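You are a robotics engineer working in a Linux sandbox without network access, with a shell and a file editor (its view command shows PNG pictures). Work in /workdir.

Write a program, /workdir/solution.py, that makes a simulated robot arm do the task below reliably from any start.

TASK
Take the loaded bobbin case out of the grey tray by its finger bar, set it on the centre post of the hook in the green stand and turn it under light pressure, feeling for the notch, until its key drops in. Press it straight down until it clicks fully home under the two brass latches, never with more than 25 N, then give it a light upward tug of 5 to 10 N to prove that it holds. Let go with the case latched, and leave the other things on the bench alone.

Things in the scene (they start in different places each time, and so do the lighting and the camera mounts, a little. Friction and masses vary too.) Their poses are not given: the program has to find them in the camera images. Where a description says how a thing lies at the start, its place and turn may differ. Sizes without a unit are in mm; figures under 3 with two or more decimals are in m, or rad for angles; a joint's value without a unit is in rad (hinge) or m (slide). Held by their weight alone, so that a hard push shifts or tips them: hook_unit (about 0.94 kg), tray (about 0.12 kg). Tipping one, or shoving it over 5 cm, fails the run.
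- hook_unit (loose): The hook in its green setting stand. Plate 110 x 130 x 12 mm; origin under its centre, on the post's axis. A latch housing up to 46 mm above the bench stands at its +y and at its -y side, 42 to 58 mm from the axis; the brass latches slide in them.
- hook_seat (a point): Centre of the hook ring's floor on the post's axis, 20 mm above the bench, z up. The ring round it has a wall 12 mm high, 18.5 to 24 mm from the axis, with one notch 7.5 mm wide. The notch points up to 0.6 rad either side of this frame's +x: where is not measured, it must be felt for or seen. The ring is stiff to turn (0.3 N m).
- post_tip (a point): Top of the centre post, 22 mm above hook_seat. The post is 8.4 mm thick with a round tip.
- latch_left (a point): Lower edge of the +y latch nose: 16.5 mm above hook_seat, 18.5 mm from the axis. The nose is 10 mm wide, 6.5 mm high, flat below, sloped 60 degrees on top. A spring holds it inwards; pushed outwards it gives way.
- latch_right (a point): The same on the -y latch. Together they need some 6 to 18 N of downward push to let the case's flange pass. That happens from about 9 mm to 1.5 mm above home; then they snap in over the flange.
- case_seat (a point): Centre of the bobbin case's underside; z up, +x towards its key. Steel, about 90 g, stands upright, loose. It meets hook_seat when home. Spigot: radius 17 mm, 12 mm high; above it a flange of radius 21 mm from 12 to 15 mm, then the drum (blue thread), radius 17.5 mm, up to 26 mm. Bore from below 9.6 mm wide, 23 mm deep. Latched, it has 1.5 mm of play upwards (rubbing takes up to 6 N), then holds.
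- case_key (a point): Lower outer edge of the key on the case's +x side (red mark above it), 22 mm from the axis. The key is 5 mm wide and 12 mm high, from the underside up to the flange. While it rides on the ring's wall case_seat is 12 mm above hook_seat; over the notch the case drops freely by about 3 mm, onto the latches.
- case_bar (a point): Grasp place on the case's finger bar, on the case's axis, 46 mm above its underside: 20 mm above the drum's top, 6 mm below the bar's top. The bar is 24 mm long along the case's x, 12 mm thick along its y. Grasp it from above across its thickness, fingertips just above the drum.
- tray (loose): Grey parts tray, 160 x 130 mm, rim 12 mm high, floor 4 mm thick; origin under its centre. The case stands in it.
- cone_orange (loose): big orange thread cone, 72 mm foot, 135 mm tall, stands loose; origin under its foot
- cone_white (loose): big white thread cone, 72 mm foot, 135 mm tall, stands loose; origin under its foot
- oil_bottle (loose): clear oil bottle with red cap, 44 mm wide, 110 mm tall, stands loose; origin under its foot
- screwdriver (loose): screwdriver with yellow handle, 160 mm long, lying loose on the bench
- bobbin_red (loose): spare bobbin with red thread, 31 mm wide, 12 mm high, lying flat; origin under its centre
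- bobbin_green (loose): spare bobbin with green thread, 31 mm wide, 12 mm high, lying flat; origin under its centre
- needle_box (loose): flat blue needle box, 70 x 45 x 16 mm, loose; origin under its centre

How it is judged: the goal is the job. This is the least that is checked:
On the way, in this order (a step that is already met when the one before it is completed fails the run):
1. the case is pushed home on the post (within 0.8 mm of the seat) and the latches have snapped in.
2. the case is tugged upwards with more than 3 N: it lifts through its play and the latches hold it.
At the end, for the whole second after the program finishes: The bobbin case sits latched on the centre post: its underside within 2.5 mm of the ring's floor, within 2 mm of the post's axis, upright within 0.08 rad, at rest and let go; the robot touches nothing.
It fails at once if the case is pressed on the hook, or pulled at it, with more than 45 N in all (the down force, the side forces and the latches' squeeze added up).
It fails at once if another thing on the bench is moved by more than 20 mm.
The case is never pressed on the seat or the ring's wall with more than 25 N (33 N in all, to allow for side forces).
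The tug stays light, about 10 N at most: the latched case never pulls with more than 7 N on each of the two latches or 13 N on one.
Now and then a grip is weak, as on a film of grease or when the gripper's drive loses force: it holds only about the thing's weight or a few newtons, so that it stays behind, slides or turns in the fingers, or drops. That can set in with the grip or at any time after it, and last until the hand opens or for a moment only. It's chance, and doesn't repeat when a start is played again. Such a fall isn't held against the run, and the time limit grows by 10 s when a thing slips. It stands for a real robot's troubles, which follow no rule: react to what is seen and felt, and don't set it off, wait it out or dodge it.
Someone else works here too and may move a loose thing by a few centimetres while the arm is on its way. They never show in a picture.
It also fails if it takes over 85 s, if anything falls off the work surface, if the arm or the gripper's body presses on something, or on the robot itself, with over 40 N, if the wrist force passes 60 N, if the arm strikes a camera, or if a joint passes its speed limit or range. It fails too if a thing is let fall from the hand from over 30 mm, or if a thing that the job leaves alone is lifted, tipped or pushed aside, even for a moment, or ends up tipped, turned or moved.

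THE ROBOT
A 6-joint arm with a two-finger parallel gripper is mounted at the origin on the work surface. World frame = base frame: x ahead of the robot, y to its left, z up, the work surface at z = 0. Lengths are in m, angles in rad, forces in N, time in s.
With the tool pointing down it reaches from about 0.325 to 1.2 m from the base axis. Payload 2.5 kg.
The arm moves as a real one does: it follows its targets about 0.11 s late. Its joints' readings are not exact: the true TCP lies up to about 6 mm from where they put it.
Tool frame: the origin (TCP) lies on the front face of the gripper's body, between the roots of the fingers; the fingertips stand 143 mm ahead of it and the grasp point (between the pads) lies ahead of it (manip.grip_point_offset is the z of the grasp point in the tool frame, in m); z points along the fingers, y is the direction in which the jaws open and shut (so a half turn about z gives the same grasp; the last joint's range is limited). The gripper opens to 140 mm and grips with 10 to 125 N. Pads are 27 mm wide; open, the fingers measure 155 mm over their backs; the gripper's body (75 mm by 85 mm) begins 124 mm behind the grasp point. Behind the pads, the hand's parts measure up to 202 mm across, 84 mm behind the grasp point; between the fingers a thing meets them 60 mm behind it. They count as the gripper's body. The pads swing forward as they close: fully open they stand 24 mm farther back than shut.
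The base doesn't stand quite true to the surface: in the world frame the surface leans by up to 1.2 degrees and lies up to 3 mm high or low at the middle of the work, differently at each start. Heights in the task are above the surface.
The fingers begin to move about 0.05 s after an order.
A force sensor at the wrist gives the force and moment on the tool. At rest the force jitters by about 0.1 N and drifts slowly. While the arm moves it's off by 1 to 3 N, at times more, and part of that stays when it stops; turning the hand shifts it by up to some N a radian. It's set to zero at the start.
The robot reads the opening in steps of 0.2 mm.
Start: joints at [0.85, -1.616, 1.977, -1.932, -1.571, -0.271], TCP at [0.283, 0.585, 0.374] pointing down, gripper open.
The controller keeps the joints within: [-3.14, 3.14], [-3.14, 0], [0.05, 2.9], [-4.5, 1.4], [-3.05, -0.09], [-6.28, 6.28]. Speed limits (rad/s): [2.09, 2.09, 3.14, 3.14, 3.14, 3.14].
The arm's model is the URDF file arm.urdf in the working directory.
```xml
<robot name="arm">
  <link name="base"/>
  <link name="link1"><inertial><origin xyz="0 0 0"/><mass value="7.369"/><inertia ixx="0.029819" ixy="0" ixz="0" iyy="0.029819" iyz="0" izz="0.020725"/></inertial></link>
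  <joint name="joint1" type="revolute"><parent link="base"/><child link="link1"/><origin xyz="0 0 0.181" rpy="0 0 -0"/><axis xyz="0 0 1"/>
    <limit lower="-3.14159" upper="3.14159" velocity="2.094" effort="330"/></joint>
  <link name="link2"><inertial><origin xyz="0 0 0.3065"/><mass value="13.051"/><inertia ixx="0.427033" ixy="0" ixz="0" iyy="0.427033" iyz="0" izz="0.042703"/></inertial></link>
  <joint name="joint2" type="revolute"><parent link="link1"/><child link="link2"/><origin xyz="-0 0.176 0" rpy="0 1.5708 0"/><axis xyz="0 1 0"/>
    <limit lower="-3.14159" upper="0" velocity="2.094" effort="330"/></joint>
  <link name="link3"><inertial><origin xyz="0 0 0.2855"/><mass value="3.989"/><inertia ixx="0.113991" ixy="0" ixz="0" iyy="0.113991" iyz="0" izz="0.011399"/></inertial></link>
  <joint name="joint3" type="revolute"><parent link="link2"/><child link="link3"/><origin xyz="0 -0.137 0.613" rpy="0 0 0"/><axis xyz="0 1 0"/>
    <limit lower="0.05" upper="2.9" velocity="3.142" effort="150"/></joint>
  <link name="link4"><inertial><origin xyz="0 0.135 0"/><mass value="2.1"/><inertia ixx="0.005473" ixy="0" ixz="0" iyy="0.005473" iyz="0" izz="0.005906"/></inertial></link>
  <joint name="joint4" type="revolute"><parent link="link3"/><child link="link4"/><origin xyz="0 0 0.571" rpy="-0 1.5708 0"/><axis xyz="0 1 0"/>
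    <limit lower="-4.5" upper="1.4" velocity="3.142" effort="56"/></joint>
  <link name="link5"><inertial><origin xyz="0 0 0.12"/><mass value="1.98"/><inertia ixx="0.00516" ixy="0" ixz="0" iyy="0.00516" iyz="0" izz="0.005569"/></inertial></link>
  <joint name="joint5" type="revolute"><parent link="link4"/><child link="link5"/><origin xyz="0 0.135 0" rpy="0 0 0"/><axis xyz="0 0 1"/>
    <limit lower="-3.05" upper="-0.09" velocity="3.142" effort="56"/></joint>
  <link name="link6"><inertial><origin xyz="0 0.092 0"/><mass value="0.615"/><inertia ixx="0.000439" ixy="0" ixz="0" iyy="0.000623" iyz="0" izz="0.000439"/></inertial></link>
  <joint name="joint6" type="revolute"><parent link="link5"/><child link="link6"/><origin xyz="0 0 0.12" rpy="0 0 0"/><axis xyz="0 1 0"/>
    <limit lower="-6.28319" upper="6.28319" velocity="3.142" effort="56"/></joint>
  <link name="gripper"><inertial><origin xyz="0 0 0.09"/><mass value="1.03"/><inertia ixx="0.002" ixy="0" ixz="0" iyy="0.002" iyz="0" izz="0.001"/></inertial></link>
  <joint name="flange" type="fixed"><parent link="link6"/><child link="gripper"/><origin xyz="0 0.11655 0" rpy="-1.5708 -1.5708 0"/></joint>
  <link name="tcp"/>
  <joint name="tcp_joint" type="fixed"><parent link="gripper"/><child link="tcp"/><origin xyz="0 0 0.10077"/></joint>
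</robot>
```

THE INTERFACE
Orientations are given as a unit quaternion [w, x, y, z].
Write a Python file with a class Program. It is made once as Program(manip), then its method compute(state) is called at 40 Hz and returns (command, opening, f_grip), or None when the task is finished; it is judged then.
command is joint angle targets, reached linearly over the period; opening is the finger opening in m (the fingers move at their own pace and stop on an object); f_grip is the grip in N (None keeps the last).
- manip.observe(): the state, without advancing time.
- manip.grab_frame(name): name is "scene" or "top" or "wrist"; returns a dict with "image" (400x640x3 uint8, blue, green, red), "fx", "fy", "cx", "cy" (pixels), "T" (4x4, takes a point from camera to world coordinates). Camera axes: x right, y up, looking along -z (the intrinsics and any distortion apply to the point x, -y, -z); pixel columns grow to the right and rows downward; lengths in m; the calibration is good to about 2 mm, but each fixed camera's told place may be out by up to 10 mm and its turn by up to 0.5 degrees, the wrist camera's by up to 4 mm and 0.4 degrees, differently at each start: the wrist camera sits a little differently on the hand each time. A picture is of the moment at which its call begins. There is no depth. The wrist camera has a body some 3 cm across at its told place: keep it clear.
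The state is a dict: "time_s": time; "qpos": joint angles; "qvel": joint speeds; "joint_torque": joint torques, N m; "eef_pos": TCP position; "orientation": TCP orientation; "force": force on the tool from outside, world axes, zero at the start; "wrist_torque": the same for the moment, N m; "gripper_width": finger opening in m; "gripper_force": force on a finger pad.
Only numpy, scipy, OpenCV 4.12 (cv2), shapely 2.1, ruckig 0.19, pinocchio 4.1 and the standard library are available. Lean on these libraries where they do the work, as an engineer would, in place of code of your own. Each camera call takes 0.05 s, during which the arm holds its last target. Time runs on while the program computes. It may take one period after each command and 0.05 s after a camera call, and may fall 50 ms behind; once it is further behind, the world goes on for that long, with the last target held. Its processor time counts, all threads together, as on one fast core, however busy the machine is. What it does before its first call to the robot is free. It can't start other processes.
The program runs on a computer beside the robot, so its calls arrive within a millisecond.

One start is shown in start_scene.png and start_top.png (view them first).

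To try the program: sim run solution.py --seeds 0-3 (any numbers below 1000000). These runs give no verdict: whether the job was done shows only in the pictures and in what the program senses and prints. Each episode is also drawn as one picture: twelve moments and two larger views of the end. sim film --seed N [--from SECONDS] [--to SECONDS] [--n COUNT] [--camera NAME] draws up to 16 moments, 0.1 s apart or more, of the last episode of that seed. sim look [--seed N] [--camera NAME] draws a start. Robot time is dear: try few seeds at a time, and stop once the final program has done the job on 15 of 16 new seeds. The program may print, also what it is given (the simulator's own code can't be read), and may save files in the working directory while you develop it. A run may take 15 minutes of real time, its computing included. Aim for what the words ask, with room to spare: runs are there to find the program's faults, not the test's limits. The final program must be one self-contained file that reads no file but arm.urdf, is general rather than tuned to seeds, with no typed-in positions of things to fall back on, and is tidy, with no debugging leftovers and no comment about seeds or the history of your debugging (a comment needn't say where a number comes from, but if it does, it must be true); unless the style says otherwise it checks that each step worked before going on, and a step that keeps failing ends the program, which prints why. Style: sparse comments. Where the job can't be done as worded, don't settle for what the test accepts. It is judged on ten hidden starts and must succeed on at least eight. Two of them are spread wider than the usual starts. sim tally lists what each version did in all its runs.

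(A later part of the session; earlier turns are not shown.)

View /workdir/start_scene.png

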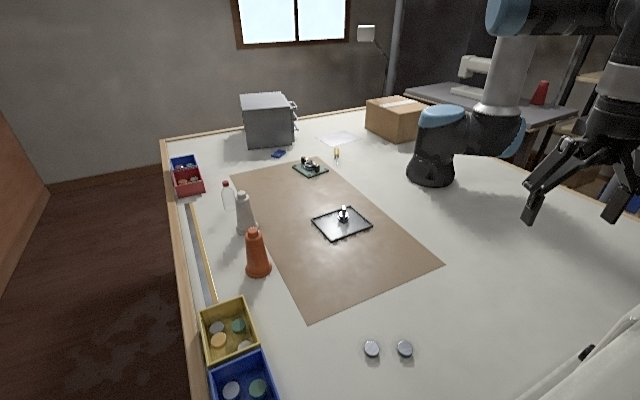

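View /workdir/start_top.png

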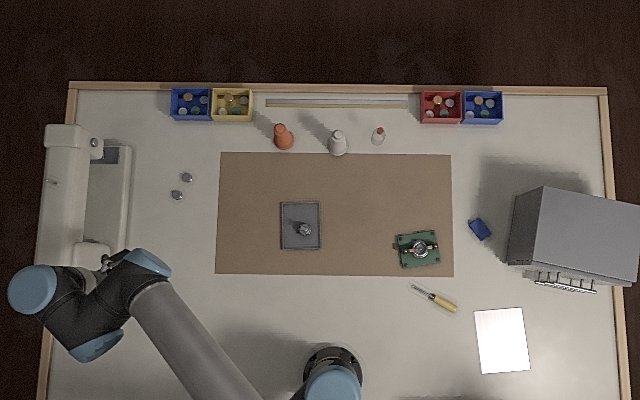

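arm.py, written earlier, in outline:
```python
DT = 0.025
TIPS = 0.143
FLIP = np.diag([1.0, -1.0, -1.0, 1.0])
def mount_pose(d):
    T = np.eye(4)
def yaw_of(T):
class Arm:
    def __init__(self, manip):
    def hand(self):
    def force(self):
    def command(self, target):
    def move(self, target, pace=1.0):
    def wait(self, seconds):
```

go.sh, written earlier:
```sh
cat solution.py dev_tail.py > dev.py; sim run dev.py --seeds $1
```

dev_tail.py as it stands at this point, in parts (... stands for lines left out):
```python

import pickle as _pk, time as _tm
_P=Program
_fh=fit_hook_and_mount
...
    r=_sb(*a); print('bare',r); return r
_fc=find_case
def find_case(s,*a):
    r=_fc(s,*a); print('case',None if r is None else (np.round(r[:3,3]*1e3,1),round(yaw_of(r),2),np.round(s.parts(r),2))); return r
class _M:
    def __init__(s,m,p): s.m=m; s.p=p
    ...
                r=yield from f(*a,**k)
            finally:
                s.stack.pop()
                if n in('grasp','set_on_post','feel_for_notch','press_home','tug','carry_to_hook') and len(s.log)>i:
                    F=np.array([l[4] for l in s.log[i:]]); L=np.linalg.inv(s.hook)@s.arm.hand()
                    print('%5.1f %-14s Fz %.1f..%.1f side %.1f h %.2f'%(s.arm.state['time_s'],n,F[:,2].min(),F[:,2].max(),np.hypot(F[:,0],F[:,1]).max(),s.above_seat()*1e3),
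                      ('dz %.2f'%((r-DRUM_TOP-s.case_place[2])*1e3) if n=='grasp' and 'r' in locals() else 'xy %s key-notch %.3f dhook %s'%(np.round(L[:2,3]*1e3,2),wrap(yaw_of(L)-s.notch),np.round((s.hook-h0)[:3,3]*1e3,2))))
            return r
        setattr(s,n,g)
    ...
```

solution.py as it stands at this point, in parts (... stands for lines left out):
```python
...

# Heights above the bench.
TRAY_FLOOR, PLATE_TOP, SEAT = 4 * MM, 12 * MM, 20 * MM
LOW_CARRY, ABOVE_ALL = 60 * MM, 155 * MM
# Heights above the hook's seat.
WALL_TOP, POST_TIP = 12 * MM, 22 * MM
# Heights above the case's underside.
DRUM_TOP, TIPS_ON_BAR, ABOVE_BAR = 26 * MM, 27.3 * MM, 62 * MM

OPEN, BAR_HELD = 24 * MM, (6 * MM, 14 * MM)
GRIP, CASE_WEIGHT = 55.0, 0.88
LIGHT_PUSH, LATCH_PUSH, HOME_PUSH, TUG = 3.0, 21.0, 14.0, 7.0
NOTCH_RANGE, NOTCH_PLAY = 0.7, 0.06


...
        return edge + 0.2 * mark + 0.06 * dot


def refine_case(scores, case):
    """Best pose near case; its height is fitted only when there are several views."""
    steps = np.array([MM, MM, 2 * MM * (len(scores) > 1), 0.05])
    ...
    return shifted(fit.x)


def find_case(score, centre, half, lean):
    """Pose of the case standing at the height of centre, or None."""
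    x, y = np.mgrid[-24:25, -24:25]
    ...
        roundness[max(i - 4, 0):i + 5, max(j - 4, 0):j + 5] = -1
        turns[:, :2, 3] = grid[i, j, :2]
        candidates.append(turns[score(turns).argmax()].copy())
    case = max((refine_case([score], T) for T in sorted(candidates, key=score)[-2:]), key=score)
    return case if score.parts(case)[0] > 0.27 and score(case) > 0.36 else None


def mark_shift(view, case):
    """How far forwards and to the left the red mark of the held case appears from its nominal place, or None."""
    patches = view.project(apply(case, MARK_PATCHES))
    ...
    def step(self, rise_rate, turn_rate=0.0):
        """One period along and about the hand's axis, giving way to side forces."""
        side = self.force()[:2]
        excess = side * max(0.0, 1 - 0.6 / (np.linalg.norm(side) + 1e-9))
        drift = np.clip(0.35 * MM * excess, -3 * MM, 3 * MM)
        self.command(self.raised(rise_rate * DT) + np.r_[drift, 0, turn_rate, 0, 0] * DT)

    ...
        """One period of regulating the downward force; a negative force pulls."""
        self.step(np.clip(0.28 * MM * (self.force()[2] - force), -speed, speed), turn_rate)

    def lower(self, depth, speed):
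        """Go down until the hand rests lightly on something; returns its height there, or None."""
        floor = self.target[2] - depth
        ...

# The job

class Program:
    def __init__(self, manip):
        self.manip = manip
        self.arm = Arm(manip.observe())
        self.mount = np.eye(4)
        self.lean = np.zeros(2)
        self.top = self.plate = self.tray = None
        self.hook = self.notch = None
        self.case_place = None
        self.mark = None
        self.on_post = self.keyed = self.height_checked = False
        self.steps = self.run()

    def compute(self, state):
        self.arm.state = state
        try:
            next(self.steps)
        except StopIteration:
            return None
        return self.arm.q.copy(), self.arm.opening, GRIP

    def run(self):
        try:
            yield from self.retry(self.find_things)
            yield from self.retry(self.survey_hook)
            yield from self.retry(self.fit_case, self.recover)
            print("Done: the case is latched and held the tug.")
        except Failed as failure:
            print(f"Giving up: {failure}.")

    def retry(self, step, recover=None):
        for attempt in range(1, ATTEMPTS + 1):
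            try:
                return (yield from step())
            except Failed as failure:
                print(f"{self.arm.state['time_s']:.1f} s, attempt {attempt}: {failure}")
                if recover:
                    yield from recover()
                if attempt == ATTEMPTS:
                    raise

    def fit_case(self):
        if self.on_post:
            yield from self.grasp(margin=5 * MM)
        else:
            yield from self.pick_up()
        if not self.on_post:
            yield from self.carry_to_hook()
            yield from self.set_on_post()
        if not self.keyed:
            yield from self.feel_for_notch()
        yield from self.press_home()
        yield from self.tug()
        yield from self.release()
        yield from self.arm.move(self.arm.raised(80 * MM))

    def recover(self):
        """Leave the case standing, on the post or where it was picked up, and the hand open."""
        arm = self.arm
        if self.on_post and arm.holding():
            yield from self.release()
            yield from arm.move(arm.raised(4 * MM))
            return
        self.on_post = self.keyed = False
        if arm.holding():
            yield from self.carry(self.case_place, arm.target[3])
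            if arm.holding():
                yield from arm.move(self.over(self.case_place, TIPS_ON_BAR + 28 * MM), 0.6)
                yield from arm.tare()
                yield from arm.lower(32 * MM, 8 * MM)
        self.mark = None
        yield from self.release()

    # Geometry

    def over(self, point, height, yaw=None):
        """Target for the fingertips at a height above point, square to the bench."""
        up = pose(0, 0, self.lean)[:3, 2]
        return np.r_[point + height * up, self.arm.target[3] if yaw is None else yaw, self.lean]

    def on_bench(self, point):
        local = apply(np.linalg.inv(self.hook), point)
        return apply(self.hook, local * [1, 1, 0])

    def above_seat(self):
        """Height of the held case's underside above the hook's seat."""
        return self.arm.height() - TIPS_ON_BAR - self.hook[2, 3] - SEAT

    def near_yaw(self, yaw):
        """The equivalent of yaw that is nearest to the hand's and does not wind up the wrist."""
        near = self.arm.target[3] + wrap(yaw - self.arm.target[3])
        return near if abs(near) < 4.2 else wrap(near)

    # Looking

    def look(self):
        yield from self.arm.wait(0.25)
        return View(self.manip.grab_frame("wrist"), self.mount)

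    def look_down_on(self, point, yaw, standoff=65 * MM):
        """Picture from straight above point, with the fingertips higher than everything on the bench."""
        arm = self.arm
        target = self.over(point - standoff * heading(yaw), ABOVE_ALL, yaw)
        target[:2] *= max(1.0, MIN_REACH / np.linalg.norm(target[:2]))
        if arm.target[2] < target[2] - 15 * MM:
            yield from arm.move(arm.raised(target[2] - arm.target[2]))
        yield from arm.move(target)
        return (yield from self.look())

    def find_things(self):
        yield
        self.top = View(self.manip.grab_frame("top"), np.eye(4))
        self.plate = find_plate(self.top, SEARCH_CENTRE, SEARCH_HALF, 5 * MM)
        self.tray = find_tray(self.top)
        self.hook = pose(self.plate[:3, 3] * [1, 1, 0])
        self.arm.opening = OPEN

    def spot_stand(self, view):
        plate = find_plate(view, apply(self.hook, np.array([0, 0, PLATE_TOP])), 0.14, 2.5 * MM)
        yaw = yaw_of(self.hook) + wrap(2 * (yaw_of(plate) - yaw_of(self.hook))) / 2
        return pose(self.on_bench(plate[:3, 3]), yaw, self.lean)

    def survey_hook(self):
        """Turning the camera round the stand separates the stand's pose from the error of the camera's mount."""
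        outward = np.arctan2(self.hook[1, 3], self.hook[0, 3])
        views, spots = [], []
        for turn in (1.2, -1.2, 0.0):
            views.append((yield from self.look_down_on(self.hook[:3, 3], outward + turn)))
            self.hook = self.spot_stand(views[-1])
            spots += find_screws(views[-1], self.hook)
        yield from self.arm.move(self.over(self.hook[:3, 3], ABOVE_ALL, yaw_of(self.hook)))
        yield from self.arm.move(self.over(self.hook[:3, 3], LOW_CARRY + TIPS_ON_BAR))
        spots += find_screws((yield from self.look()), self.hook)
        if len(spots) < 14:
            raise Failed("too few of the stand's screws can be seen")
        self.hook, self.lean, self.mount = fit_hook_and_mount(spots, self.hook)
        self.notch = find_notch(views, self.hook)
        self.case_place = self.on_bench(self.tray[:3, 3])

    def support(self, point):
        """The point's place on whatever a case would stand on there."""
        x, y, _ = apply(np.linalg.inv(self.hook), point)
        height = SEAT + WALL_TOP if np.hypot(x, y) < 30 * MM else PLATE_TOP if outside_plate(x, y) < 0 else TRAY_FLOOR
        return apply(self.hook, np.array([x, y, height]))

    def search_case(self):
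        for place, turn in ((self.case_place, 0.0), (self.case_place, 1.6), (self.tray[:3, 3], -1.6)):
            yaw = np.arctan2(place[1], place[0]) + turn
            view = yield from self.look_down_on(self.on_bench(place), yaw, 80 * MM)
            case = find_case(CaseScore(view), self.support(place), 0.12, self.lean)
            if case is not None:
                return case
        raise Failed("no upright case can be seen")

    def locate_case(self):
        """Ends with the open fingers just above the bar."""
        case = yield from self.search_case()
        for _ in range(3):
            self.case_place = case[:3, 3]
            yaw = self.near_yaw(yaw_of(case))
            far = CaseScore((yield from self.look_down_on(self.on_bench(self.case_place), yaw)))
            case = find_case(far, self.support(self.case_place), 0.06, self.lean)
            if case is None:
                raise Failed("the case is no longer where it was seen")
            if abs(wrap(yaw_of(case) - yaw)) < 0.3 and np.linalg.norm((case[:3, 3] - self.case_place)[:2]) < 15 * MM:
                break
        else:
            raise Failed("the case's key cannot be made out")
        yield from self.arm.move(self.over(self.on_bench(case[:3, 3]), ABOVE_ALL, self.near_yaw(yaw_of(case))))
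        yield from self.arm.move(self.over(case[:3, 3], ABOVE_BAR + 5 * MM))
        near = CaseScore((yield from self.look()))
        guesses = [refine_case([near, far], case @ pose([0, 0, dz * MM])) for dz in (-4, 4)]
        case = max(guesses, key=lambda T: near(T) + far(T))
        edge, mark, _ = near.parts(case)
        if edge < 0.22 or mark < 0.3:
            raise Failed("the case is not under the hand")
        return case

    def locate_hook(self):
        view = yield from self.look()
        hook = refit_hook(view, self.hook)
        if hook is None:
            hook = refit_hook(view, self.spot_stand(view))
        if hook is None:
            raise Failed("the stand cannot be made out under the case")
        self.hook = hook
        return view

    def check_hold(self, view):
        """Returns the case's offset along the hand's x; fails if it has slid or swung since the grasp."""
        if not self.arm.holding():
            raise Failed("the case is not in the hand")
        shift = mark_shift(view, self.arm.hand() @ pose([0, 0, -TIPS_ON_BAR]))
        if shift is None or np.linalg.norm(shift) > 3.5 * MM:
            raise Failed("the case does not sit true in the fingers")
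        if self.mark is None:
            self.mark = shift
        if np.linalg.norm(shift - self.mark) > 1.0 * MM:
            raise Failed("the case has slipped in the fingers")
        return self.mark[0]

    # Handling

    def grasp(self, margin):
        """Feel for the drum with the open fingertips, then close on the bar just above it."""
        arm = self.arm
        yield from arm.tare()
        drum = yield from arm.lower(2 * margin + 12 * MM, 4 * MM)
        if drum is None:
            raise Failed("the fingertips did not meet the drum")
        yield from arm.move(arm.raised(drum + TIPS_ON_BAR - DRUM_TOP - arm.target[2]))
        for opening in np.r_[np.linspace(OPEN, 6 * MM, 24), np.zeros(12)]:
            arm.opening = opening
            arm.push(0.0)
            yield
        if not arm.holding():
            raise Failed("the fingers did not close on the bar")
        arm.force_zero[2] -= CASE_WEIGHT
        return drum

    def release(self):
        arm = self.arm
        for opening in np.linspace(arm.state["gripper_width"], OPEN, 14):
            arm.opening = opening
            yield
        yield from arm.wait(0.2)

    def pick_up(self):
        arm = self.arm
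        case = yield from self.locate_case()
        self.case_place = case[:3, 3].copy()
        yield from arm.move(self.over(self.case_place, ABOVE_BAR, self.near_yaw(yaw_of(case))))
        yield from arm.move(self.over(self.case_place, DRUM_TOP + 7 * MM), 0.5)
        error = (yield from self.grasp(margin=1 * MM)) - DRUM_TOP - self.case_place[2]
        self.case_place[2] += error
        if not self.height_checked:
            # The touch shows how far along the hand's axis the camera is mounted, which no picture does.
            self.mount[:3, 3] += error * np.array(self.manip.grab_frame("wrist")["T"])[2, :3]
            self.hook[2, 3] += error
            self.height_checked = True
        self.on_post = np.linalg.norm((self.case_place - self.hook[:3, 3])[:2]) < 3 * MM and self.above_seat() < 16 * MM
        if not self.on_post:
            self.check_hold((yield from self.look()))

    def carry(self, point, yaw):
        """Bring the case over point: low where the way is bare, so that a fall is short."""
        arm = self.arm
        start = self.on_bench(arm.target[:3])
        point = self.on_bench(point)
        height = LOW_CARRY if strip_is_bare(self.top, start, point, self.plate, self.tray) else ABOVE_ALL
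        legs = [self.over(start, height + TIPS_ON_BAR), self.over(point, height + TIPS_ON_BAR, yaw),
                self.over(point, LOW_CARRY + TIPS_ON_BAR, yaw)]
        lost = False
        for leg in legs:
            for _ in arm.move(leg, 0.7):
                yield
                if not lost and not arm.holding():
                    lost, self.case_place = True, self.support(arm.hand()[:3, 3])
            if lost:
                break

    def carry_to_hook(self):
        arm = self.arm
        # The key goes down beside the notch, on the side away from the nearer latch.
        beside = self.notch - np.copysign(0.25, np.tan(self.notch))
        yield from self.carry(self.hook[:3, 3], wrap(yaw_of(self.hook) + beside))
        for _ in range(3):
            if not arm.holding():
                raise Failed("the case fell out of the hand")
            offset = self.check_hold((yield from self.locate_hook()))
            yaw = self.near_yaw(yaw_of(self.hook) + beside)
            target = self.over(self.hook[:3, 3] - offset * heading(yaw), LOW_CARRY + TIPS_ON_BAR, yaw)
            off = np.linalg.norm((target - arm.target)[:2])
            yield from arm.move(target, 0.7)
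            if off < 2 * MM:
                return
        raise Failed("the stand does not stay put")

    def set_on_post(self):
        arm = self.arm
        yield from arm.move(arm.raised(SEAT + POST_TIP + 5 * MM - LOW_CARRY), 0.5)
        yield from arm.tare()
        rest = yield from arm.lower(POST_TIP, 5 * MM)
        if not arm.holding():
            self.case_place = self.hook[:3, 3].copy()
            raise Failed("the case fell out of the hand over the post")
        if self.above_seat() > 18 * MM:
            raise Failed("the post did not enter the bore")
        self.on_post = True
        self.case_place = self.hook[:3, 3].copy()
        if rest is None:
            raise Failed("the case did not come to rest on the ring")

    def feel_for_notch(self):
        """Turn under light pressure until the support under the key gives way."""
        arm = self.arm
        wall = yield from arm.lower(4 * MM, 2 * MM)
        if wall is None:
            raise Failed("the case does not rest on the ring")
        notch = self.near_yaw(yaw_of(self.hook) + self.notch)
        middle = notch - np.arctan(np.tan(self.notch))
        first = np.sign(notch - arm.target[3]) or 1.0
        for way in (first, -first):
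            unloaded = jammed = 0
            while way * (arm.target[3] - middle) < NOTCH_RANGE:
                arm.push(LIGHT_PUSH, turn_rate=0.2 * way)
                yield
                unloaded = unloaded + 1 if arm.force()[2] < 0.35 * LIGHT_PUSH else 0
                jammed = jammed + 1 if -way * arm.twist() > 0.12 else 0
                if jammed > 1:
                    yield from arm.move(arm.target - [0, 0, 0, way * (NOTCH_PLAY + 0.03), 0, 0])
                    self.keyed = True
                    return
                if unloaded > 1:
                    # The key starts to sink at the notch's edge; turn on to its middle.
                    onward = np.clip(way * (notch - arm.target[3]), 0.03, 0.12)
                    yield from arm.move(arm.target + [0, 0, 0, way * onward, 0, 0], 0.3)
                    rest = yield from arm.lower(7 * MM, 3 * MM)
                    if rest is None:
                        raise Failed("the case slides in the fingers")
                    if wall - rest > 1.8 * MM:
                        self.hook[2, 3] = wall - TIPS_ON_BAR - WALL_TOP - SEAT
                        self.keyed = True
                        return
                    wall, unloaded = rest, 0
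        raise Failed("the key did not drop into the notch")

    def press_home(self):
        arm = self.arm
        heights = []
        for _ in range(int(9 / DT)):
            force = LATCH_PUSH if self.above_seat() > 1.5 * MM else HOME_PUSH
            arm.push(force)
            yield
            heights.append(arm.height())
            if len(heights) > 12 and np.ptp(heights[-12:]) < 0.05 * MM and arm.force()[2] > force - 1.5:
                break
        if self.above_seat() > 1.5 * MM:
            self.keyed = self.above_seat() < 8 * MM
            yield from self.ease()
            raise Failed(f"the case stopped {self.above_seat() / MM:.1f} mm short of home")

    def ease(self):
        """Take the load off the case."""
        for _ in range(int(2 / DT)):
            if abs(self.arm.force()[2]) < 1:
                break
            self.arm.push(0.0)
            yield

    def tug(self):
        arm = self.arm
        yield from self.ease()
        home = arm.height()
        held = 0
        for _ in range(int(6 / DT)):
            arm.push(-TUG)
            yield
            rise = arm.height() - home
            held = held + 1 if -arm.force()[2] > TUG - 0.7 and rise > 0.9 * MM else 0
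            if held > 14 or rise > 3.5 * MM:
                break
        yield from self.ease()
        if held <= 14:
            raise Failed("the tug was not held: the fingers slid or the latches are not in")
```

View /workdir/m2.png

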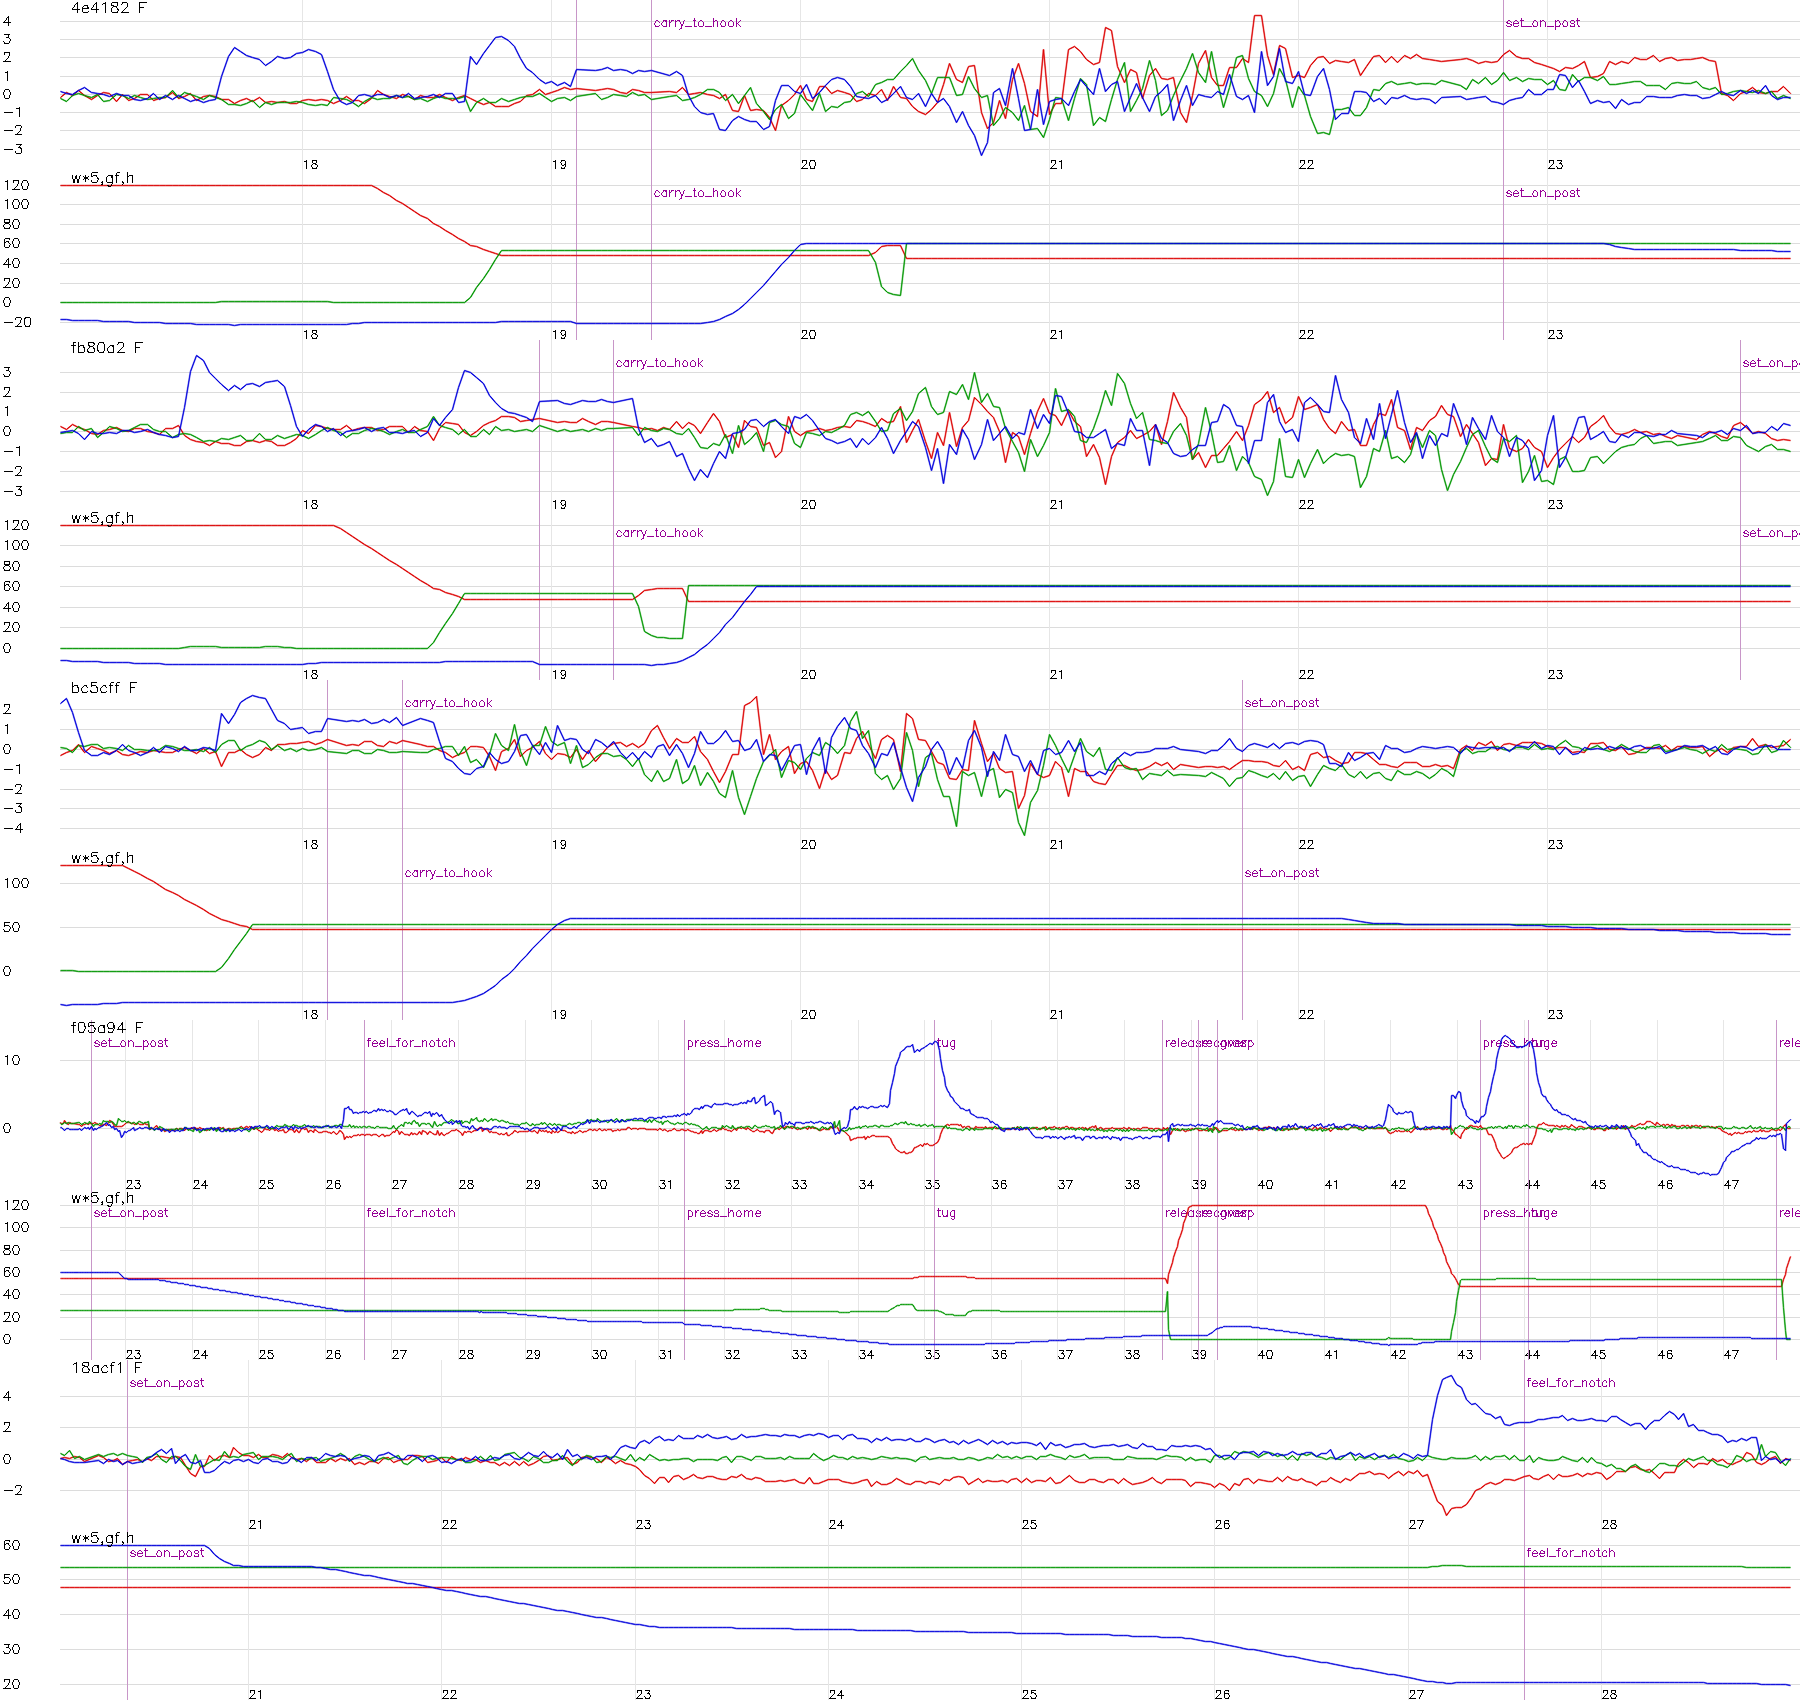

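```bash
cd /workdir; cat > e3.py <<'E'
exec(open('ed.py').read())
rep('LOW_CARRY, ABOVE_ALL = 60 * MM','LOW_CARRY, ABOVE_ALL = 72 * MM')
rep('OPEN, BAR_HELD = 24 * MM, (6 * MM, 14 * MM)','OPEN, SHUT, BAR_HELD = 24 * MM, 1 * MM, (6 * MM, 14 * MM)')
rep('LIGHT_PUSH, LATCH_PUSH, HOME_PUSH, TUG = 3.0, 21.0, 14.0, 7.0','LIGHT_PUSH, ENTRY_PUSH, LATCH_PUSH, HOME_PUSH, TUG = 3.0, 7.0, 21.0, 14.0, 7.0')
between('def refine_case','def find_case','''def refine_case(score, case):
    def shifted(p):
        return case @ pose([p[0] * MM, p[1] * MM, 0], 0.05 * p[2])

    options = dict(initial_simplex=np.vstack([np.zeros(3), np.eye(3)]), xatol=0.04, fatol=1e-3)
    return shifted(minimize(lambda p: -score(shifted(p)), np.zeros(3), method="Nelder-Mead", options=options).x)


''')
rep('refine_case([score], T)','refine_case(score, T)')
rep('def mark_shift','''def triangulate_case(*sightings):
    """Where the sight lines to the drum meet, from (view, case pose) pairs; returns the case's underside."""
    up = np.array([0, 0, DRUM_TOP])
    rays = [(case[:3, 3] + up - view.T[:3, 3], view.T[:3, 3]) for view, case in sightings]
    across = [(np.eye(3) - np.outer(d, d) / (d @ d), origin) for d, origin in rays]
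    return np.linalg.solve(sum(A for A, _ in across), sum(A @ origin for A, origin in across)) - up


def mark_shift''')
rep('1 - 0.6 / (np','1 - 0.5 / (np'); rep('0.35 * MM * excess','0.6 * MM * excess')
between('    def lower(','# The job','''    def lower(self, depth, speed, force=LIGHT_PUSH):
        """Go down until the hand rests on something with force; returns its height there, or None."""
        floor = self.target[2] - depth
        heights, free = [], np.inf
        for _ in range(int((depth / speed + 5) / DT)):
            if self.force()[2] > 0.3 * force:
                if free > 4:
                    # The target runs ahead of the lagging arm; take that lead back on contact.
                    self.command(self.raised(max(0.0, self.height() - 0.05 * MM * force - self.target[2])))
                free = 0
            else:
                free += 1
            if free > 4:
                heights = []
                self.step(-speed)
            else:
                heights.append(self.height())
                self.push(force)
            yield
            if len(heights) > 12 and np.ptp(heights[-10:]) < 0.06 * MM and self.force()[2] > 0.65 * force:
                return heights[-1]
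            if self.target[2] < floor:
                break
        return None

    def ease(self):
        """Take the vertical load off the hand."""
        for _ in range(int(2 / DT)):
            if abs(self.force()[2]) < 1.2:
                break
            self.push(0.0)
            yield


''')
s=s[:s.index('class Program:')]+'''class Program:
    def __init__(self, manip):
        self.manip = manip
        self.arm = Arm(manip.observe())
        self.mount, self.lean = np.eye(4), np.zeros(2)
        self.top = self.plate = self.tray = None
        self.hook = self.notch = None
        self.case = None  # where to look for the case next
        self.rest_place = None  # where it stood in the tray
        self.mark = None  # the red mark's offset just after the grasp
        self.slide = 0.0  # how far the case has slid down the fingers since
        self.on_post = False
        self.steps = self.run()

    def compute(self, state):
        self.arm.state = state
        try:
            next(self.steps)
        except StopIteration:
            return None
        return self.arm.q.copy(), self.arm.opening, GRIP

    def run(self):
        try:
            yield from self.retry(self.find_things)
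            yield from self.retry(self.survey_hook)
            yield from self.retry(self.fit_case, self.recover)
            print("Done: the case is latched and held the tug.")
        except Failed as failure:
            print(f"Giving up: {failure}.")

    def retry(self, step, recover=None):
        for attempt in range(1, ATTEMPTS + 1):
            try:
                return (yield from step())
            except Failed as failure:
                print(f"{self.arm.state['time_s']:.1f} s, attempt {attempt}: {failure}")
                if recover:
                    yield from recover()
                if attempt == ATTEMPTS:
                    raise

    def fit_case(self):
        if self.on_post:
            yield from self.grasp(depth=22 * MM)
        else:
            yield from self.pick_up()
        if not self.on_post:
            yield from self.carry_to_hook()
            yield from self.set_on_post()
        if self.above_seat() > WALL_TOP - 2 * MM:
            yield from self.feel_for_notch()
        yield from self.press_home()
        yield from self.tug()
        yield from self.release()
        if self.arm.state["gripper_width"] < OPEN - 4 * MM:
            raise Failed("the fingers did not open")
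        yield from self.arm.move(self.arm.raised(80 * MM), 0.6)

    def recover(self):
        """Open the hand with the case standing, on the post or back in the tray, ready for a fresh grasp."""
        arm = self.arm
        if self.on_post and arm.holding():
            yield from arm.ease()
            yield from self.release()
            yield from arm.move(arm.raised(2 * MM))
            return
        if self.on_post:
            self.on_post = False
            self.note_case()
        elif arm.holding() and (yield from self.carry(self.rest_place, arm.target[3])):
            yield from arm.move(self.over(self.rest_place, TIPS_ON_BAR + 28 * MM), 0.6)
            yield from arm.tare()
            yield from arm.lower(34 * MM, 10 * MM)
            self.note_case()
        yield from self.release()

    # Geometry

    def over(self, point, height, yaw=None):
        """Target for the fingertips at a height above point, square to the bench."""
        up = pose(0, 0, self.lean)[:3, 2]
        return np.r_[point + height * up, self.arm.target[3] if yaw is None else yaw, self.lean]

    def on_bench(self, point):
        return apply(self.hook, apply(np.linalg.inv(self.hook), point) * [1, 1, 0])

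    def support(self, point):
        """The point's place on whatever a case would stand on there."""
        x, y, _ = apply(np.linalg.inv(self.hook), point)
        height = SEAT + WALL_TOP if np.hypot(x, y) < 30 * MM else PLATE_TOP if outside_plate(x, y) < 0 else TRAY_FLOOR
        return apply(self.hook, np.array([x, y, height]))

    def above_seat(self):
        """Height of the held case's underside above the hook's seat."""
        return self.arm.height() - TIPS_ON_BAR - self.slide - self.hook[2, 3] - SEAT

    def near_yaw(self, yaw):
        """The equivalent of yaw that is nearest to the hand's and does not wind up the wrist."""
        near = self.arm.target[3] + wrap(yaw - self.arm.target[3])
        return near if abs(near) < 4.2 else wrap(near)

    def note_case(self):
        """The case has been left under the hand."""
        self.case = self.arm.hand()

    # Looking

    def look(self):
        yield from self.arm.wait(0.25)
        return View(self.manip.grab_frame("wrist"), self.mount)

    def look_down_on(self, point, yaw):
        """Picture from straight above point, with the fingertips higher than everything on the bench."""
        arm = self.arm
        target = self.over(self.on_bench(point) - 70 * MM * heading(yaw), ABOVE_ALL, yaw)
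        target[:2] *= max(1.0, MIN_REACH / np.linalg.norm(target[:2]))
        if arm.target[2] < target[2] - 15 * MM:
            yield from arm.move(arm.raised(target[2] - arm.target[2]))
        yield from arm.move(target)
        return (yield from self.look())

    def find_things(self):
        yield
        self.top = View(self.manip.grab_frame("top"), np.eye(4))
        self.plate = find_plate(self.top, SEARCH_CENTRE, SEARCH_HALF, 5 * MM)
        self.tray = find_tray(self.top)
        self.hook = pose(self.plate[:3, 3] * [1, 1, 0])
        self.case = pose(self.tray[:3, 3], bearing(self.tray))

    def spot_stand(self, view):
        plate = find_plate(view, apply(self.hook, np.array([0, 0, PLATE_TOP])), 0.14, 2.5 * MM)
        yaw = yaw_of(self.hook) + wrap(2 * (yaw_of(plate) - yaw_of(self.hook))) / 2
        return pose(self.on_bench(plate[:3, 3]), yaw, self.lean)

    def survey_hook(self):
        """Turning the camera round the stand separates the stand's pose from the error of the camera's mount."""
        arm = self.arm
        arm.opening = SHUT
        views, spots = [], []
        for turn in (1.2, -1.2, 0.0):
            views.append((yield from self.look_down_on(self.hook[:3, 3], bearing(self.hook) + turn)))
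            self.hook = self.spot_stand(views[-1])
            spots += find_screws(views[-1], self.hook)
        yield from arm.move(self.over(self.hook[:3, 3], ABOVE_ALL, yaw_of(self.hook)))
        yield from arm.move(self.over(self.hook[:3, 3], SEAT + POST_TIP + 35 * MM))
        close = find_screws((yield from self.look()), self.hook)
        if len(close) < 3 or len(spots) < 11:
            raise Failed("too few of the stand's screws can be seen")
        self.hook, self.lean, self.mount = fit_hook_and_mount(spots + close, self.hook)
        self.notch = find_notch(views, self.hook)

        # No picture shows how far along the hand's axis the camera sits; touching the post's tip does.
        yield from arm.move(self.over(self.hook[:3, 3], SEAT + POST_TIP + 9 * MM), 0.6)
        yield from arm.tare()
        tip = yield from arm.lower(17 * MM, 6 * MM)
        if tip is None:
            raise Failed("the fingertips did not meet the post")
        error = tip - SEAT - POST_TIP - self.hook[2, 3]
        self.hook[2, 3] += error
        self.mount[:3, 3] += error * views[-1].told[2, :3]
        yield from arm.move(self.over(self.hook[:3, 3], ABOVE_ALL))
        arm.opening = OPEN

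    def sight_case(self):
        """Find the case, then look at it again from the side of its key; returns that view and the pose."""
        guess = self.case
        others = [pose(T[:3, 3], bearing(T) + turn) for T, turn in ((guess, 1.6), (self.tray, -1.6), (self.hook, 0))]
        for _ in range(6):
            view = yield from self.look_down_on(guess[:3, 3], self.near_yaw(yaw_of(guess)))
            case = find_case(CaseScore(view), self.support(guess[:3, 3]), 0.11, self.lean)
            if case is None:
                if not others:
                    break
                guess = others.pop(0)
                continue
            self.case = case
            if abs(wrap(yaw_of(case) - yaw_of(guess))) < 0.3 and apart(case[:3, 3], guess[:3, 3]) < 20 * MM:
                return view, case
            guess = case
        raise Failed("no upright case can be seen")

    def locate_case(self):
        """Ends with the open fingers above the bar; returns the case's pose and a second opinion on its height."""
        far_view, far = yield from self.sight_case()
        yield from self.arm.move(self.over(self.on_bench(far[:3, 3]), ABOVE_ALL, self.near_yaw(yaw_of(far))))
        yield from self.arm.move(self.over(far[:3, 3], ABOVE_BAR))
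        score = CaseScore((yield from self.look()))
        near = max((refine_case(score, far @ pose([x * MM, 0, 0])) for x in (-3, 0, 2)), key=score)
        edge, mark, _ = score.parts(near)
        if edge < 0.2 or mark < 0.3:
            raise Failed("the case is not under the hand")
        return far, triangulate_case((far_view, far), (score.view, near))[2]

    def locate_hook(self, view):
        hook = refit_hook(view, self.hook)
        if hook is None:
            hook = refit_hook(view, self.spot_stand(view))
        if hook is None:
            raise Failed("the stand cannot be made out under the case")
        self.hook = hook

    def check_hold(self, view):
        """Fails if the case sits askew in the hand, or has slid far or swung since the grasp."""
        if not self.arm.holding():
            self.note_case()
            raise Failed("the case is not in the hand")
        shift = mark_shift(view, self.arm.hand() @ pose([0, 0, -TIPS_ON_BAR]))
        if shift is None or np.linalg.norm(shift) > 4 * MM:
            raise Failed("the case does not sit true in the fingers")
        if self.mark is None:
            self.mark = shift
        if np.linalg.norm(shift - self.mark) > 1.2 * MM:
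            raise Failed("the case has slipped in the fingers")

    # Handling

    def grasp(self, depth):
        """Feel for the drum with the open fingertips, then close on the bar just above it."""
        arm = self.arm
        self.mark, self.slide = None, 0.0
        yield from arm.tare()
        drum = yield from arm.lower(depth, 5 * MM)
        if drum is None:
            raise Failed("the fingertips did not meet the drum")
        yield from arm.move(arm.raised(drum + TIPS_ON_BAR - DRUM_TOP - arm.target[2]))
        for opening in np.r_[np.linspace(OPEN, 6 * MM, 24), np.zeros(8)]:
            arm.opening = opening
            arm.push(0.0)
            yield
        if not arm.holding():
            raise Failed("the fingers did not close on the bar")
        arm.force_zero[2] -= CASE_WEIGHT

    def release(self):
        arm = self.arm
        for opening in np.linspace(arm.state["gripper_width"], OPEN, 14):
            arm.opening = opening
            yield
        yield from arm.wait(0.2)

    def pick_up(self):
        arm = self.arm
        case, seen_height = yield from self.locate_case()
        place = case[:3, 3]
        margin = 6 * MM + max(0.0, seen_height - place[2])
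        yield from arm.move(self.over(place, DRUM_TOP + margin), 0.5)
        if self.rest_place is None:
            self.rest_place = place.copy()
        yield from self.grasp(depth=margin + 18 * MM)
        self.on_post = apart(place, self.support(self.hook[:3, 3])) < 3 * MM and self.above_seat() < WALL_TOP + 3 * MM
        if not self.on_post:
            self.check_hold((yield from self.look()))

    def carry(self, point, yaw):
        """Bring the case over point, low where the way is bare so that a fall is short; returns whether it came."""
        arm = self.arm
        start, end = self.on_bench(arm.target[:3]), self.on_bench(point)
        height = LOW_CARRY if strip_is_bare(self.top, start, end, self.plate, self.tray) else ABOVE_ALL
        held = True
        for leg in (self.over(start, height + TIPS_ON_BAR), self.over(end, height + TIPS_ON_BAR, yaw),
                    self.over(end, LOW_CARRY + TIPS_ON_BAR, yaw)):
            for _ in arm.move(leg, 0.7):
                yield
                if held and not arm.holding():
                    held = False
                    self.note_case()
            if not held:
                break
        return held

    def carry_to_hook(self):
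        arm = self.arm
        # The key goes down beside the notch, on the side away from the nearer latch.
        beside = self.notch - np.copysign(0.28, np.tan(self.notch))
        if not (yield from self.carry(self.hook[:3, 3], wrap(yaw_of(self.hook) + beside))):
            raise Failed("the case slid out of the hand")
        for _ in range(3):
            view = yield from self.look()
            self.check_hold(view)
            self.locate_hook(view)
            yaw = self.near_yaw(yaw_of(self.hook) + beside)
            target = self.over(self.hook[:3, 3] - self.mark[0] * heading(yaw), LOW_CARRY + TIPS_ON_BAR, yaw)
            off = apart(target, arm.target)
            yield from arm.move(target, 0.7)
            if off < 4 * MM:
                return
        raise Failed("the stand does not stay put")

    def set_on_post(self):
        """A firmer push lets the post's round tip centre the bore; the key then lands lightly."""
        arm = self.arm
        yield from arm.move(arm.raised(SEAT + POST_TIP + 6 * MM - LOW_CARRY), 0.5)
        yield from arm.tare()
        rest = yield from arm.lower(POST_TIP + 6 * MM - WALL_TOP - 3 * MM, 5 * MM, ENTRY_PUSH)
        if not arm.holding():
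            self.note_case()
            raise Failed("the case slid out of the hand over the post")
        if self.above_seat() > POST_TIP - 4 * MM:
            raise Failed("the post did not enter the bore")
        self.on_post = True
        if rest is None and (yield from arm.lower(12 * MM, 4 * MM)) is None:
            raise Failed("the case did not come to rest on the ring")

    def feel_for_notch(self):
        """Turn under light pressure until the support under the key gives way."""
        arm = self.arm
        wall = yield from arm.lower(8 * MM, 2 * MM)
        if wall is None:
            raise Failed("the case does not rest on the ring")
        notch = self.near_yaw(yaw_of(self.hook) + self.notch)
        middle = notch - np.arctan(np.tan(self.notch))
        first = np.sign(notch - arm.target[3]) or 1.0
        for way in (first, -first):
            sinking = caught = 0
            while way * (arm.target[3] - middle) < NOTCH_RANGE:
                arm.push(LIGHT_PUSH, turn_rate=0.2 * way)
                yield
                sinking = sinking + 1 if arm.force()[2] < 0.35 * LIGHT_PUSH or wall - arm.height() > 0.5 * MM else 0
                caught = caught + 1 if -way * arm.twist() > 0.12 else 0
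                if caught > 1:
                    # The key is in the notch already and has met its side.
                    yield from arm.move(arm.target - [0, 0, 0, way * 0.09, 0, 0], 0.3)
                    return
                if sinking > 1:
                    # The key starts to sink at the notch's edge; turn on to its middle.
                    onward = np.clip(way * (notch - arm.target[3]), 0.03, 0.12)
                    yield from arm.move(arm.target + [0, 0, 0, way * onward, 0, 0], 0.3)
                    rest = yield from arm.lower(2.5 * MM, 3 * MM)
                    if rest is None:
                        self.slide = wall - TIPS_ON_BAR - WALL_TOP - SEAT - self.hook[2, 3]
                        return
                    wall, sinking = rest, 0
        raise Failed("the key did not drop into the notch")

    def press_home(self):
        arm = self.arm
        heights = []
        for _ in range(int(10 / DT)):
            force = LATCH_PUSH if self.above_seat() > 1.5 * MM else HOME_PUSH
            arm.push(force)
            yield
            heights.append(arm.height())
            if len(heights) > 12 and np.ptp(heights[-12:]) < 0.05 * MM and arm.force()[2] > force - 1.5:
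                if self.above_seat() < 1.5 * MM:
                    return
                break
        raise Failed(f"the case stopped {self.above_seat() / MM:.1f} mm short of home")

    def tug(self):
        """The case must rise through its play, no farther, and then bear the pull."""
        arm = self.arm
        home, held = arm.height(), 0
        yield from arm.ease()
        for _ in range(int(6 / DT)):
            arm.push(-TUG)
            yield
            rise = arm.height() - home
            held = held + 1 if -arm.force()[2] > TUG - 0.7 and rise > 1 * MM else 0
            if held > 14:
                yield from arm.ease()
                return
            if rise > 4 * MM:
                break
        raise Failed("the tug was not held: the fingers slid or the latches are not in")
'''
rep('def wrap(','''def bearing(T):
    return np.arctan2(T[1, 3], T[0, 3])


def apart(a, b):
    return np.hypot(a[0] - b[0], a[1] - b[1])


def wrap(''')
rep('NOTCH_RANGE, NOTCH_PLAY = 0.7, 0.06','NOTCH_RANGE = 0.7')
rep('27.3 * MM, 62 * MM','27.3 * MM, 68 * MM')
open('solution.py','w').write(s)
d=open('dev_tail.py').read()
d=d.replace("('dz %.2f'%((r-DRUM_TOP-s.case_place[2])*1e3) if n=='grasp' and 'r' in locals() else","('dz %.2f'%((s.arm.height()-TIPS_ON_BAR-s.case[2,3])*1e3) if n=='grasp' else")
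d=d.replace("if n in('grasp',","if n=='survey_hook': print('%.1f touched z %.1f notch %.2f'%(s.arm.state['time_s'],s.hook[2,3]*1e3,s.notch))\n                if n in('grasp',")
d=d.replace("class _M:","""_tr=triangulate_case
def triangulate_case(*a):
    r=_tr(*a); print('tri dz %.1f'%((r[2]-a[0][1][2,3])*1e3)); return r
class _M:""")
d=d.replace("h %.2f'%(","h %.2f gfmin %.0f'%(").replace("s.above_seat()*1e3),","s.above_seat()*1e3,min(l[1]['gripper_force'] for l in s.log[i:])),")
d=d.replace("(np.round(r[:3,3]*1e3,1),round(yaw_of(r),2),np.round(s.parts(r),2))","'%s %.2f %s'%(np.round(r[:3,3]*1e3,1),yaw_of(r),np.round(s.parts(r),2))").replace("import pickle as","np.set_printoptions(suppress=True)\nimport pickle as")
open('dev_tail.py','w').write(d)
E
python3 e3.py; sh go.sh 4,6,7,8,11,13
```

```text
seed 4: stopped at 10.98 s: the program stopped with an error, or used up its computing time (10.98 s, 0.06 s of it while the program computed)
  peaks (forces smoothed over 0.04 s; joint_speed as a share of its limit): {'wrist_N': 3.02, 'joint_speed': 0.66}
  printed:
    Traceback (most recent call last):
      File "/workdir/dev.py", line 889, in compute
        r=super().compute(st)
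      File "/workdir/dev.py", line 496, in compute
        next(self.steps)
        ~~~~^^^^^^^^^^^^
      File "/workdir/dev.py", line 504, in run
        yield from self.retry(self.survey_hook)
      File "/workdir/dev.py", line 513, in retry
        return (yield from step())
                ^^^^^^^^^^^^^^^^^
      File "/workdir/dev.py", line 881, in g
        if n=='survey_hook': print('%.1f touched z %.1f notch %.2f gfmin %.0f'%(s.arm.state['time_s'],s.hook[2,3]*1e3,s.notch))
                                   ~~~~~~~~~~~~~~~~~~~~~~~~~~~~~~~~~~~~~~~~~~~^~~~~~~~~~~~~~~~~~~~~~~~~~~~~~~~~~~~~~~~~~~~~~~~
    TypeError: not enough arguments for format string
    id c5d442
    survey n 22 rms 0.25 hook [ 456.8 -107.4    1.7] yaw -0.33 lean [-0.0038  0.0274]
seed 6: stopped at 12.22 s: the program stopped with an error, or used up its computing time (12.22 s)
  peaks (forces smoothed over 0.04 s; joint_speed as a share of its limit): {'wrist_N': 3.18, 'joint_speed': 0.64}
  printed:
    Traceback (most recent call last):
      File "/workdir/dev.py", line 889, in compute
        r=super().compute(st)
      File "/workdir/dev.py", line 496, in compute
        next(self.steps)
        ~~~~^^^^^^^^^^^^
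      File "/workdir/dev.py", line 504, in run
        yield from self.retry(self.survey_hook)
      File "/workdir/dev.py", line 513, in retry
        return (yield from step())
                ^^^^^^^^^^^^^^^^^
      File "/workdir/dev.py", line 881, in g
        if n=='survey_hook': print('%.1f touched z %.1f notch %.2f gfmin %.0f'%(s.arm.state['time_s'],s.hook[2,3]*1e3,s.notch))
                                   ~~~~~~~~~~~~~~~~~~~~~~~~~~~~~~~~~~~~~~~~~~~^~~~~~~~~~~~~~~~~~~~~~~~~~~~~~~~~~~~~~~~~~~~~~~~
    TypeError: not enough arguments for format string
    id 3ecd9a
    survey n 21 rms 0.30 hook [ 569.2 -158.     5.4] yaw -0.09 lean [-0.0087  0.0219]
seed 7: stopped at 11.48 s: the program stopped with an error, or used up its computing time (11.48 s, 0.06 s of it while the program computed)
  peaks (forces smoothed over 0.04 s; joint_speed as a share of its limit): {'wrist_N': 3.92, 'joint_speed': 0.64}
  printed:
    Traceback (most recent call last):
      File "/workdir/dev.py", line 889, in compute
        r=super().compute(st)
      File "/workdir/dev.py", line 496, in compute
        next(self.steps)
        ~~~~^^^^^^^^^^^^
      File "/workdir/dev.py", line 504, in run
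        yield from self.retry(self.survey_hook)
      File "/workdir/dev.py", line 513, in retry
        return (yield from step())
                ^^^^^^^^^^^^^^^^^
      File "/workdir/dev.py", line 881, in g
        if n=='survey_hook': print('%.1f touched z %.1f notch %.2f gfmin %.0f'%(s.arm.state['time_s'],s.hook[2,3]*1e3,s.notch))
                                   ~~~~~~~~~~~~~~~~~~~~~~~~~~~~~~~~~~~~~~~~~~~^~~~~~~~~~~~~~~~~~~~~~~~~~~~~~~~~~~~~~~~~~~~~~~~
    TypeError: not enough arguments for format string
    id c007c3
    survey n 22 rms 0.38 hook [528.4 159.9   5.7] yaw -0.21 lean [0.0011 0.0053]
seed 8: stopped at 11.85 s: the program stopped with an error, or used up its computing time (11.85 s)
  peaks (forces smoothed over 0.04 s; joint_speed as a share of its limit): {'wrist_N': 3.5, 'joint_speed': 0.65}; upsets: ['hook_unit was moved 16 mm at 1.9 s']
  printed:
    Traceback (most recent call last):
      File "/workdir/dev.py", line 889, in compute
        r=super().compute(st)
      File "/workdir/dev.py", line 496, in compute
        next(self.steps)
        ~~~~^^^^^^^^^^^^
      File "/workdir/dev.py", line 504, in run
        yield from self.retry(self.survey_hook)
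      File "/workdir/dev.py", line 513, in retry
        return (yield from step())
                ^^^^^^^^^^^^^^^^^
      File "/workdir/dev.py", line 881, in g
        if n=='survey_hook': print('%.1f touched z %.1f notch %.2f gfmin %.0f'%(s.arm.state['time_s'],s.hook[2,3]*1e3,s.notch))
                                   ~~~~~~~~~~~~~~~~~~~~~~~~~~~~~~~~~~~~~~~~~~~^~~~~~~~~~~~~~~~~~~~~~~~~~~~~~~~~~~~~~~~~~~~~~~~
    TypeError: not enough arguments for format string
    id fde17b
    survey n 21 rms 0.27 hook [ 510.6 -111.6    1.7] yaw 0.24 lean [-0.0078  0.0255]
seed 11: stopped at 11.75 s: the program stopped with an error, or used up its computing time (11.75 s)
  peaks (forces smoothed over 0.04 s; joint_speed as a share of its limit): {'wrist_N': 3.24, 'joint_speed': 0.82}
  printed:
    Traceback (most recent call last):
      File "/workdir/dev.py", line 889, in compute
        r=super().compute(st)
      File "/workdir/dev.py", line 496, in compute
        next(self.steps)
        ~~~~^^^^^^^^^^^^
      File "/workdir/dev.py", line 504, in run
        yield from self.retry(self.survey_hook)
      File "/workdir/dev.py", line 513, in retry
        return (yield from step())
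                ^^^^^^^^^^^^^^^^^
      File "/workdir/dev.py", line 881, in g
        if n=='survey_hook': print('%.1f touched z %.1f notch %.2f gfmin %.0f'%(s.arm.state['time_s'],s.hook[2,3]*1e3,s.notch))
                                   ~~~~~~~~~~~~~~~~~~~~~~~~~~~~~~~~~~~~~~~~~~~^~~~~~~~~~~~~~~~~~~~~~~~~~~~~~~~~~~~~~~~~~~~~~~~
    TypeError: not enough arguments for format string
    id a05a87
    survey n 21 rms 0.23 hook [ 370.6 -322.2   -2.5] yaw -0.37 lean [-0.0034  0.0023]
seed 13: stopped at 11.46 s: the program stopped with an error, or used up its computing time (11.46 s, 0.06 s of it while the program computed)
  peaks (forces smoothed over 0.04 s; joint_speed as a share of its limit): {'wrist_N': 2.83, 'joint_speed': 0.66}; upsets: ['hook_unit was moved 32 mm at 0.8 s']
  printed:
    Traceback (most recent call last):
      File "/workdir/dev.py", line 889, in compute
        r=super().compute(st)
      File "/workdir/dev.py", line 496, in compute
        next(self.steps)
        ~~~~^^^^^^^^^^^^
      File "/workdir/dev.py", line 504, in run
        yield from self.retry(self.survey_hook)
      File "/workdir/dev.py", line 513, in retry
        return (yield from step())
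                ^^^^^^^^^^^^^^^^^
      File "/workdir/dev.py", line 881, in g
        if n=='survey_hook': print('%.1f touched z %.1f notch %.2f gfmin %.0f'%(s.arm.state['time_s'],s.hook[2,3]*1e3,s.notch))
                                   ~~~~~~~~~~~~~~~~~~~~~~~~~~~~~~~~~~~~~~~~~~~^~~~~~~~~~~~~~~~~~~~~~~~~~~~~~~~~~~~~~~~~~~~~~~~
    TypeError: not enough arguments for format string
    id f29e9d
    survey n 22 rms 0.25 hook [406.6 256.1   6.2] yaw -0.18 lean [0.0079 0.0216]
seed 4 drawn, picture: /workdir/pics/film_20_4.png
seed 6 drawn, picture: /workdir/pics/film_20_6.png
seed 7 drawn, picture: /workdir/pics/film_20_7.png
seed 8 drawn, picture: /workdir/pics/film_20_8.png
seed 11 drawn, picture: /workdir/pics/film_20_11.png
seed 13 drawn, picture: /workdir/pics/film_20_13.png
6 run
```

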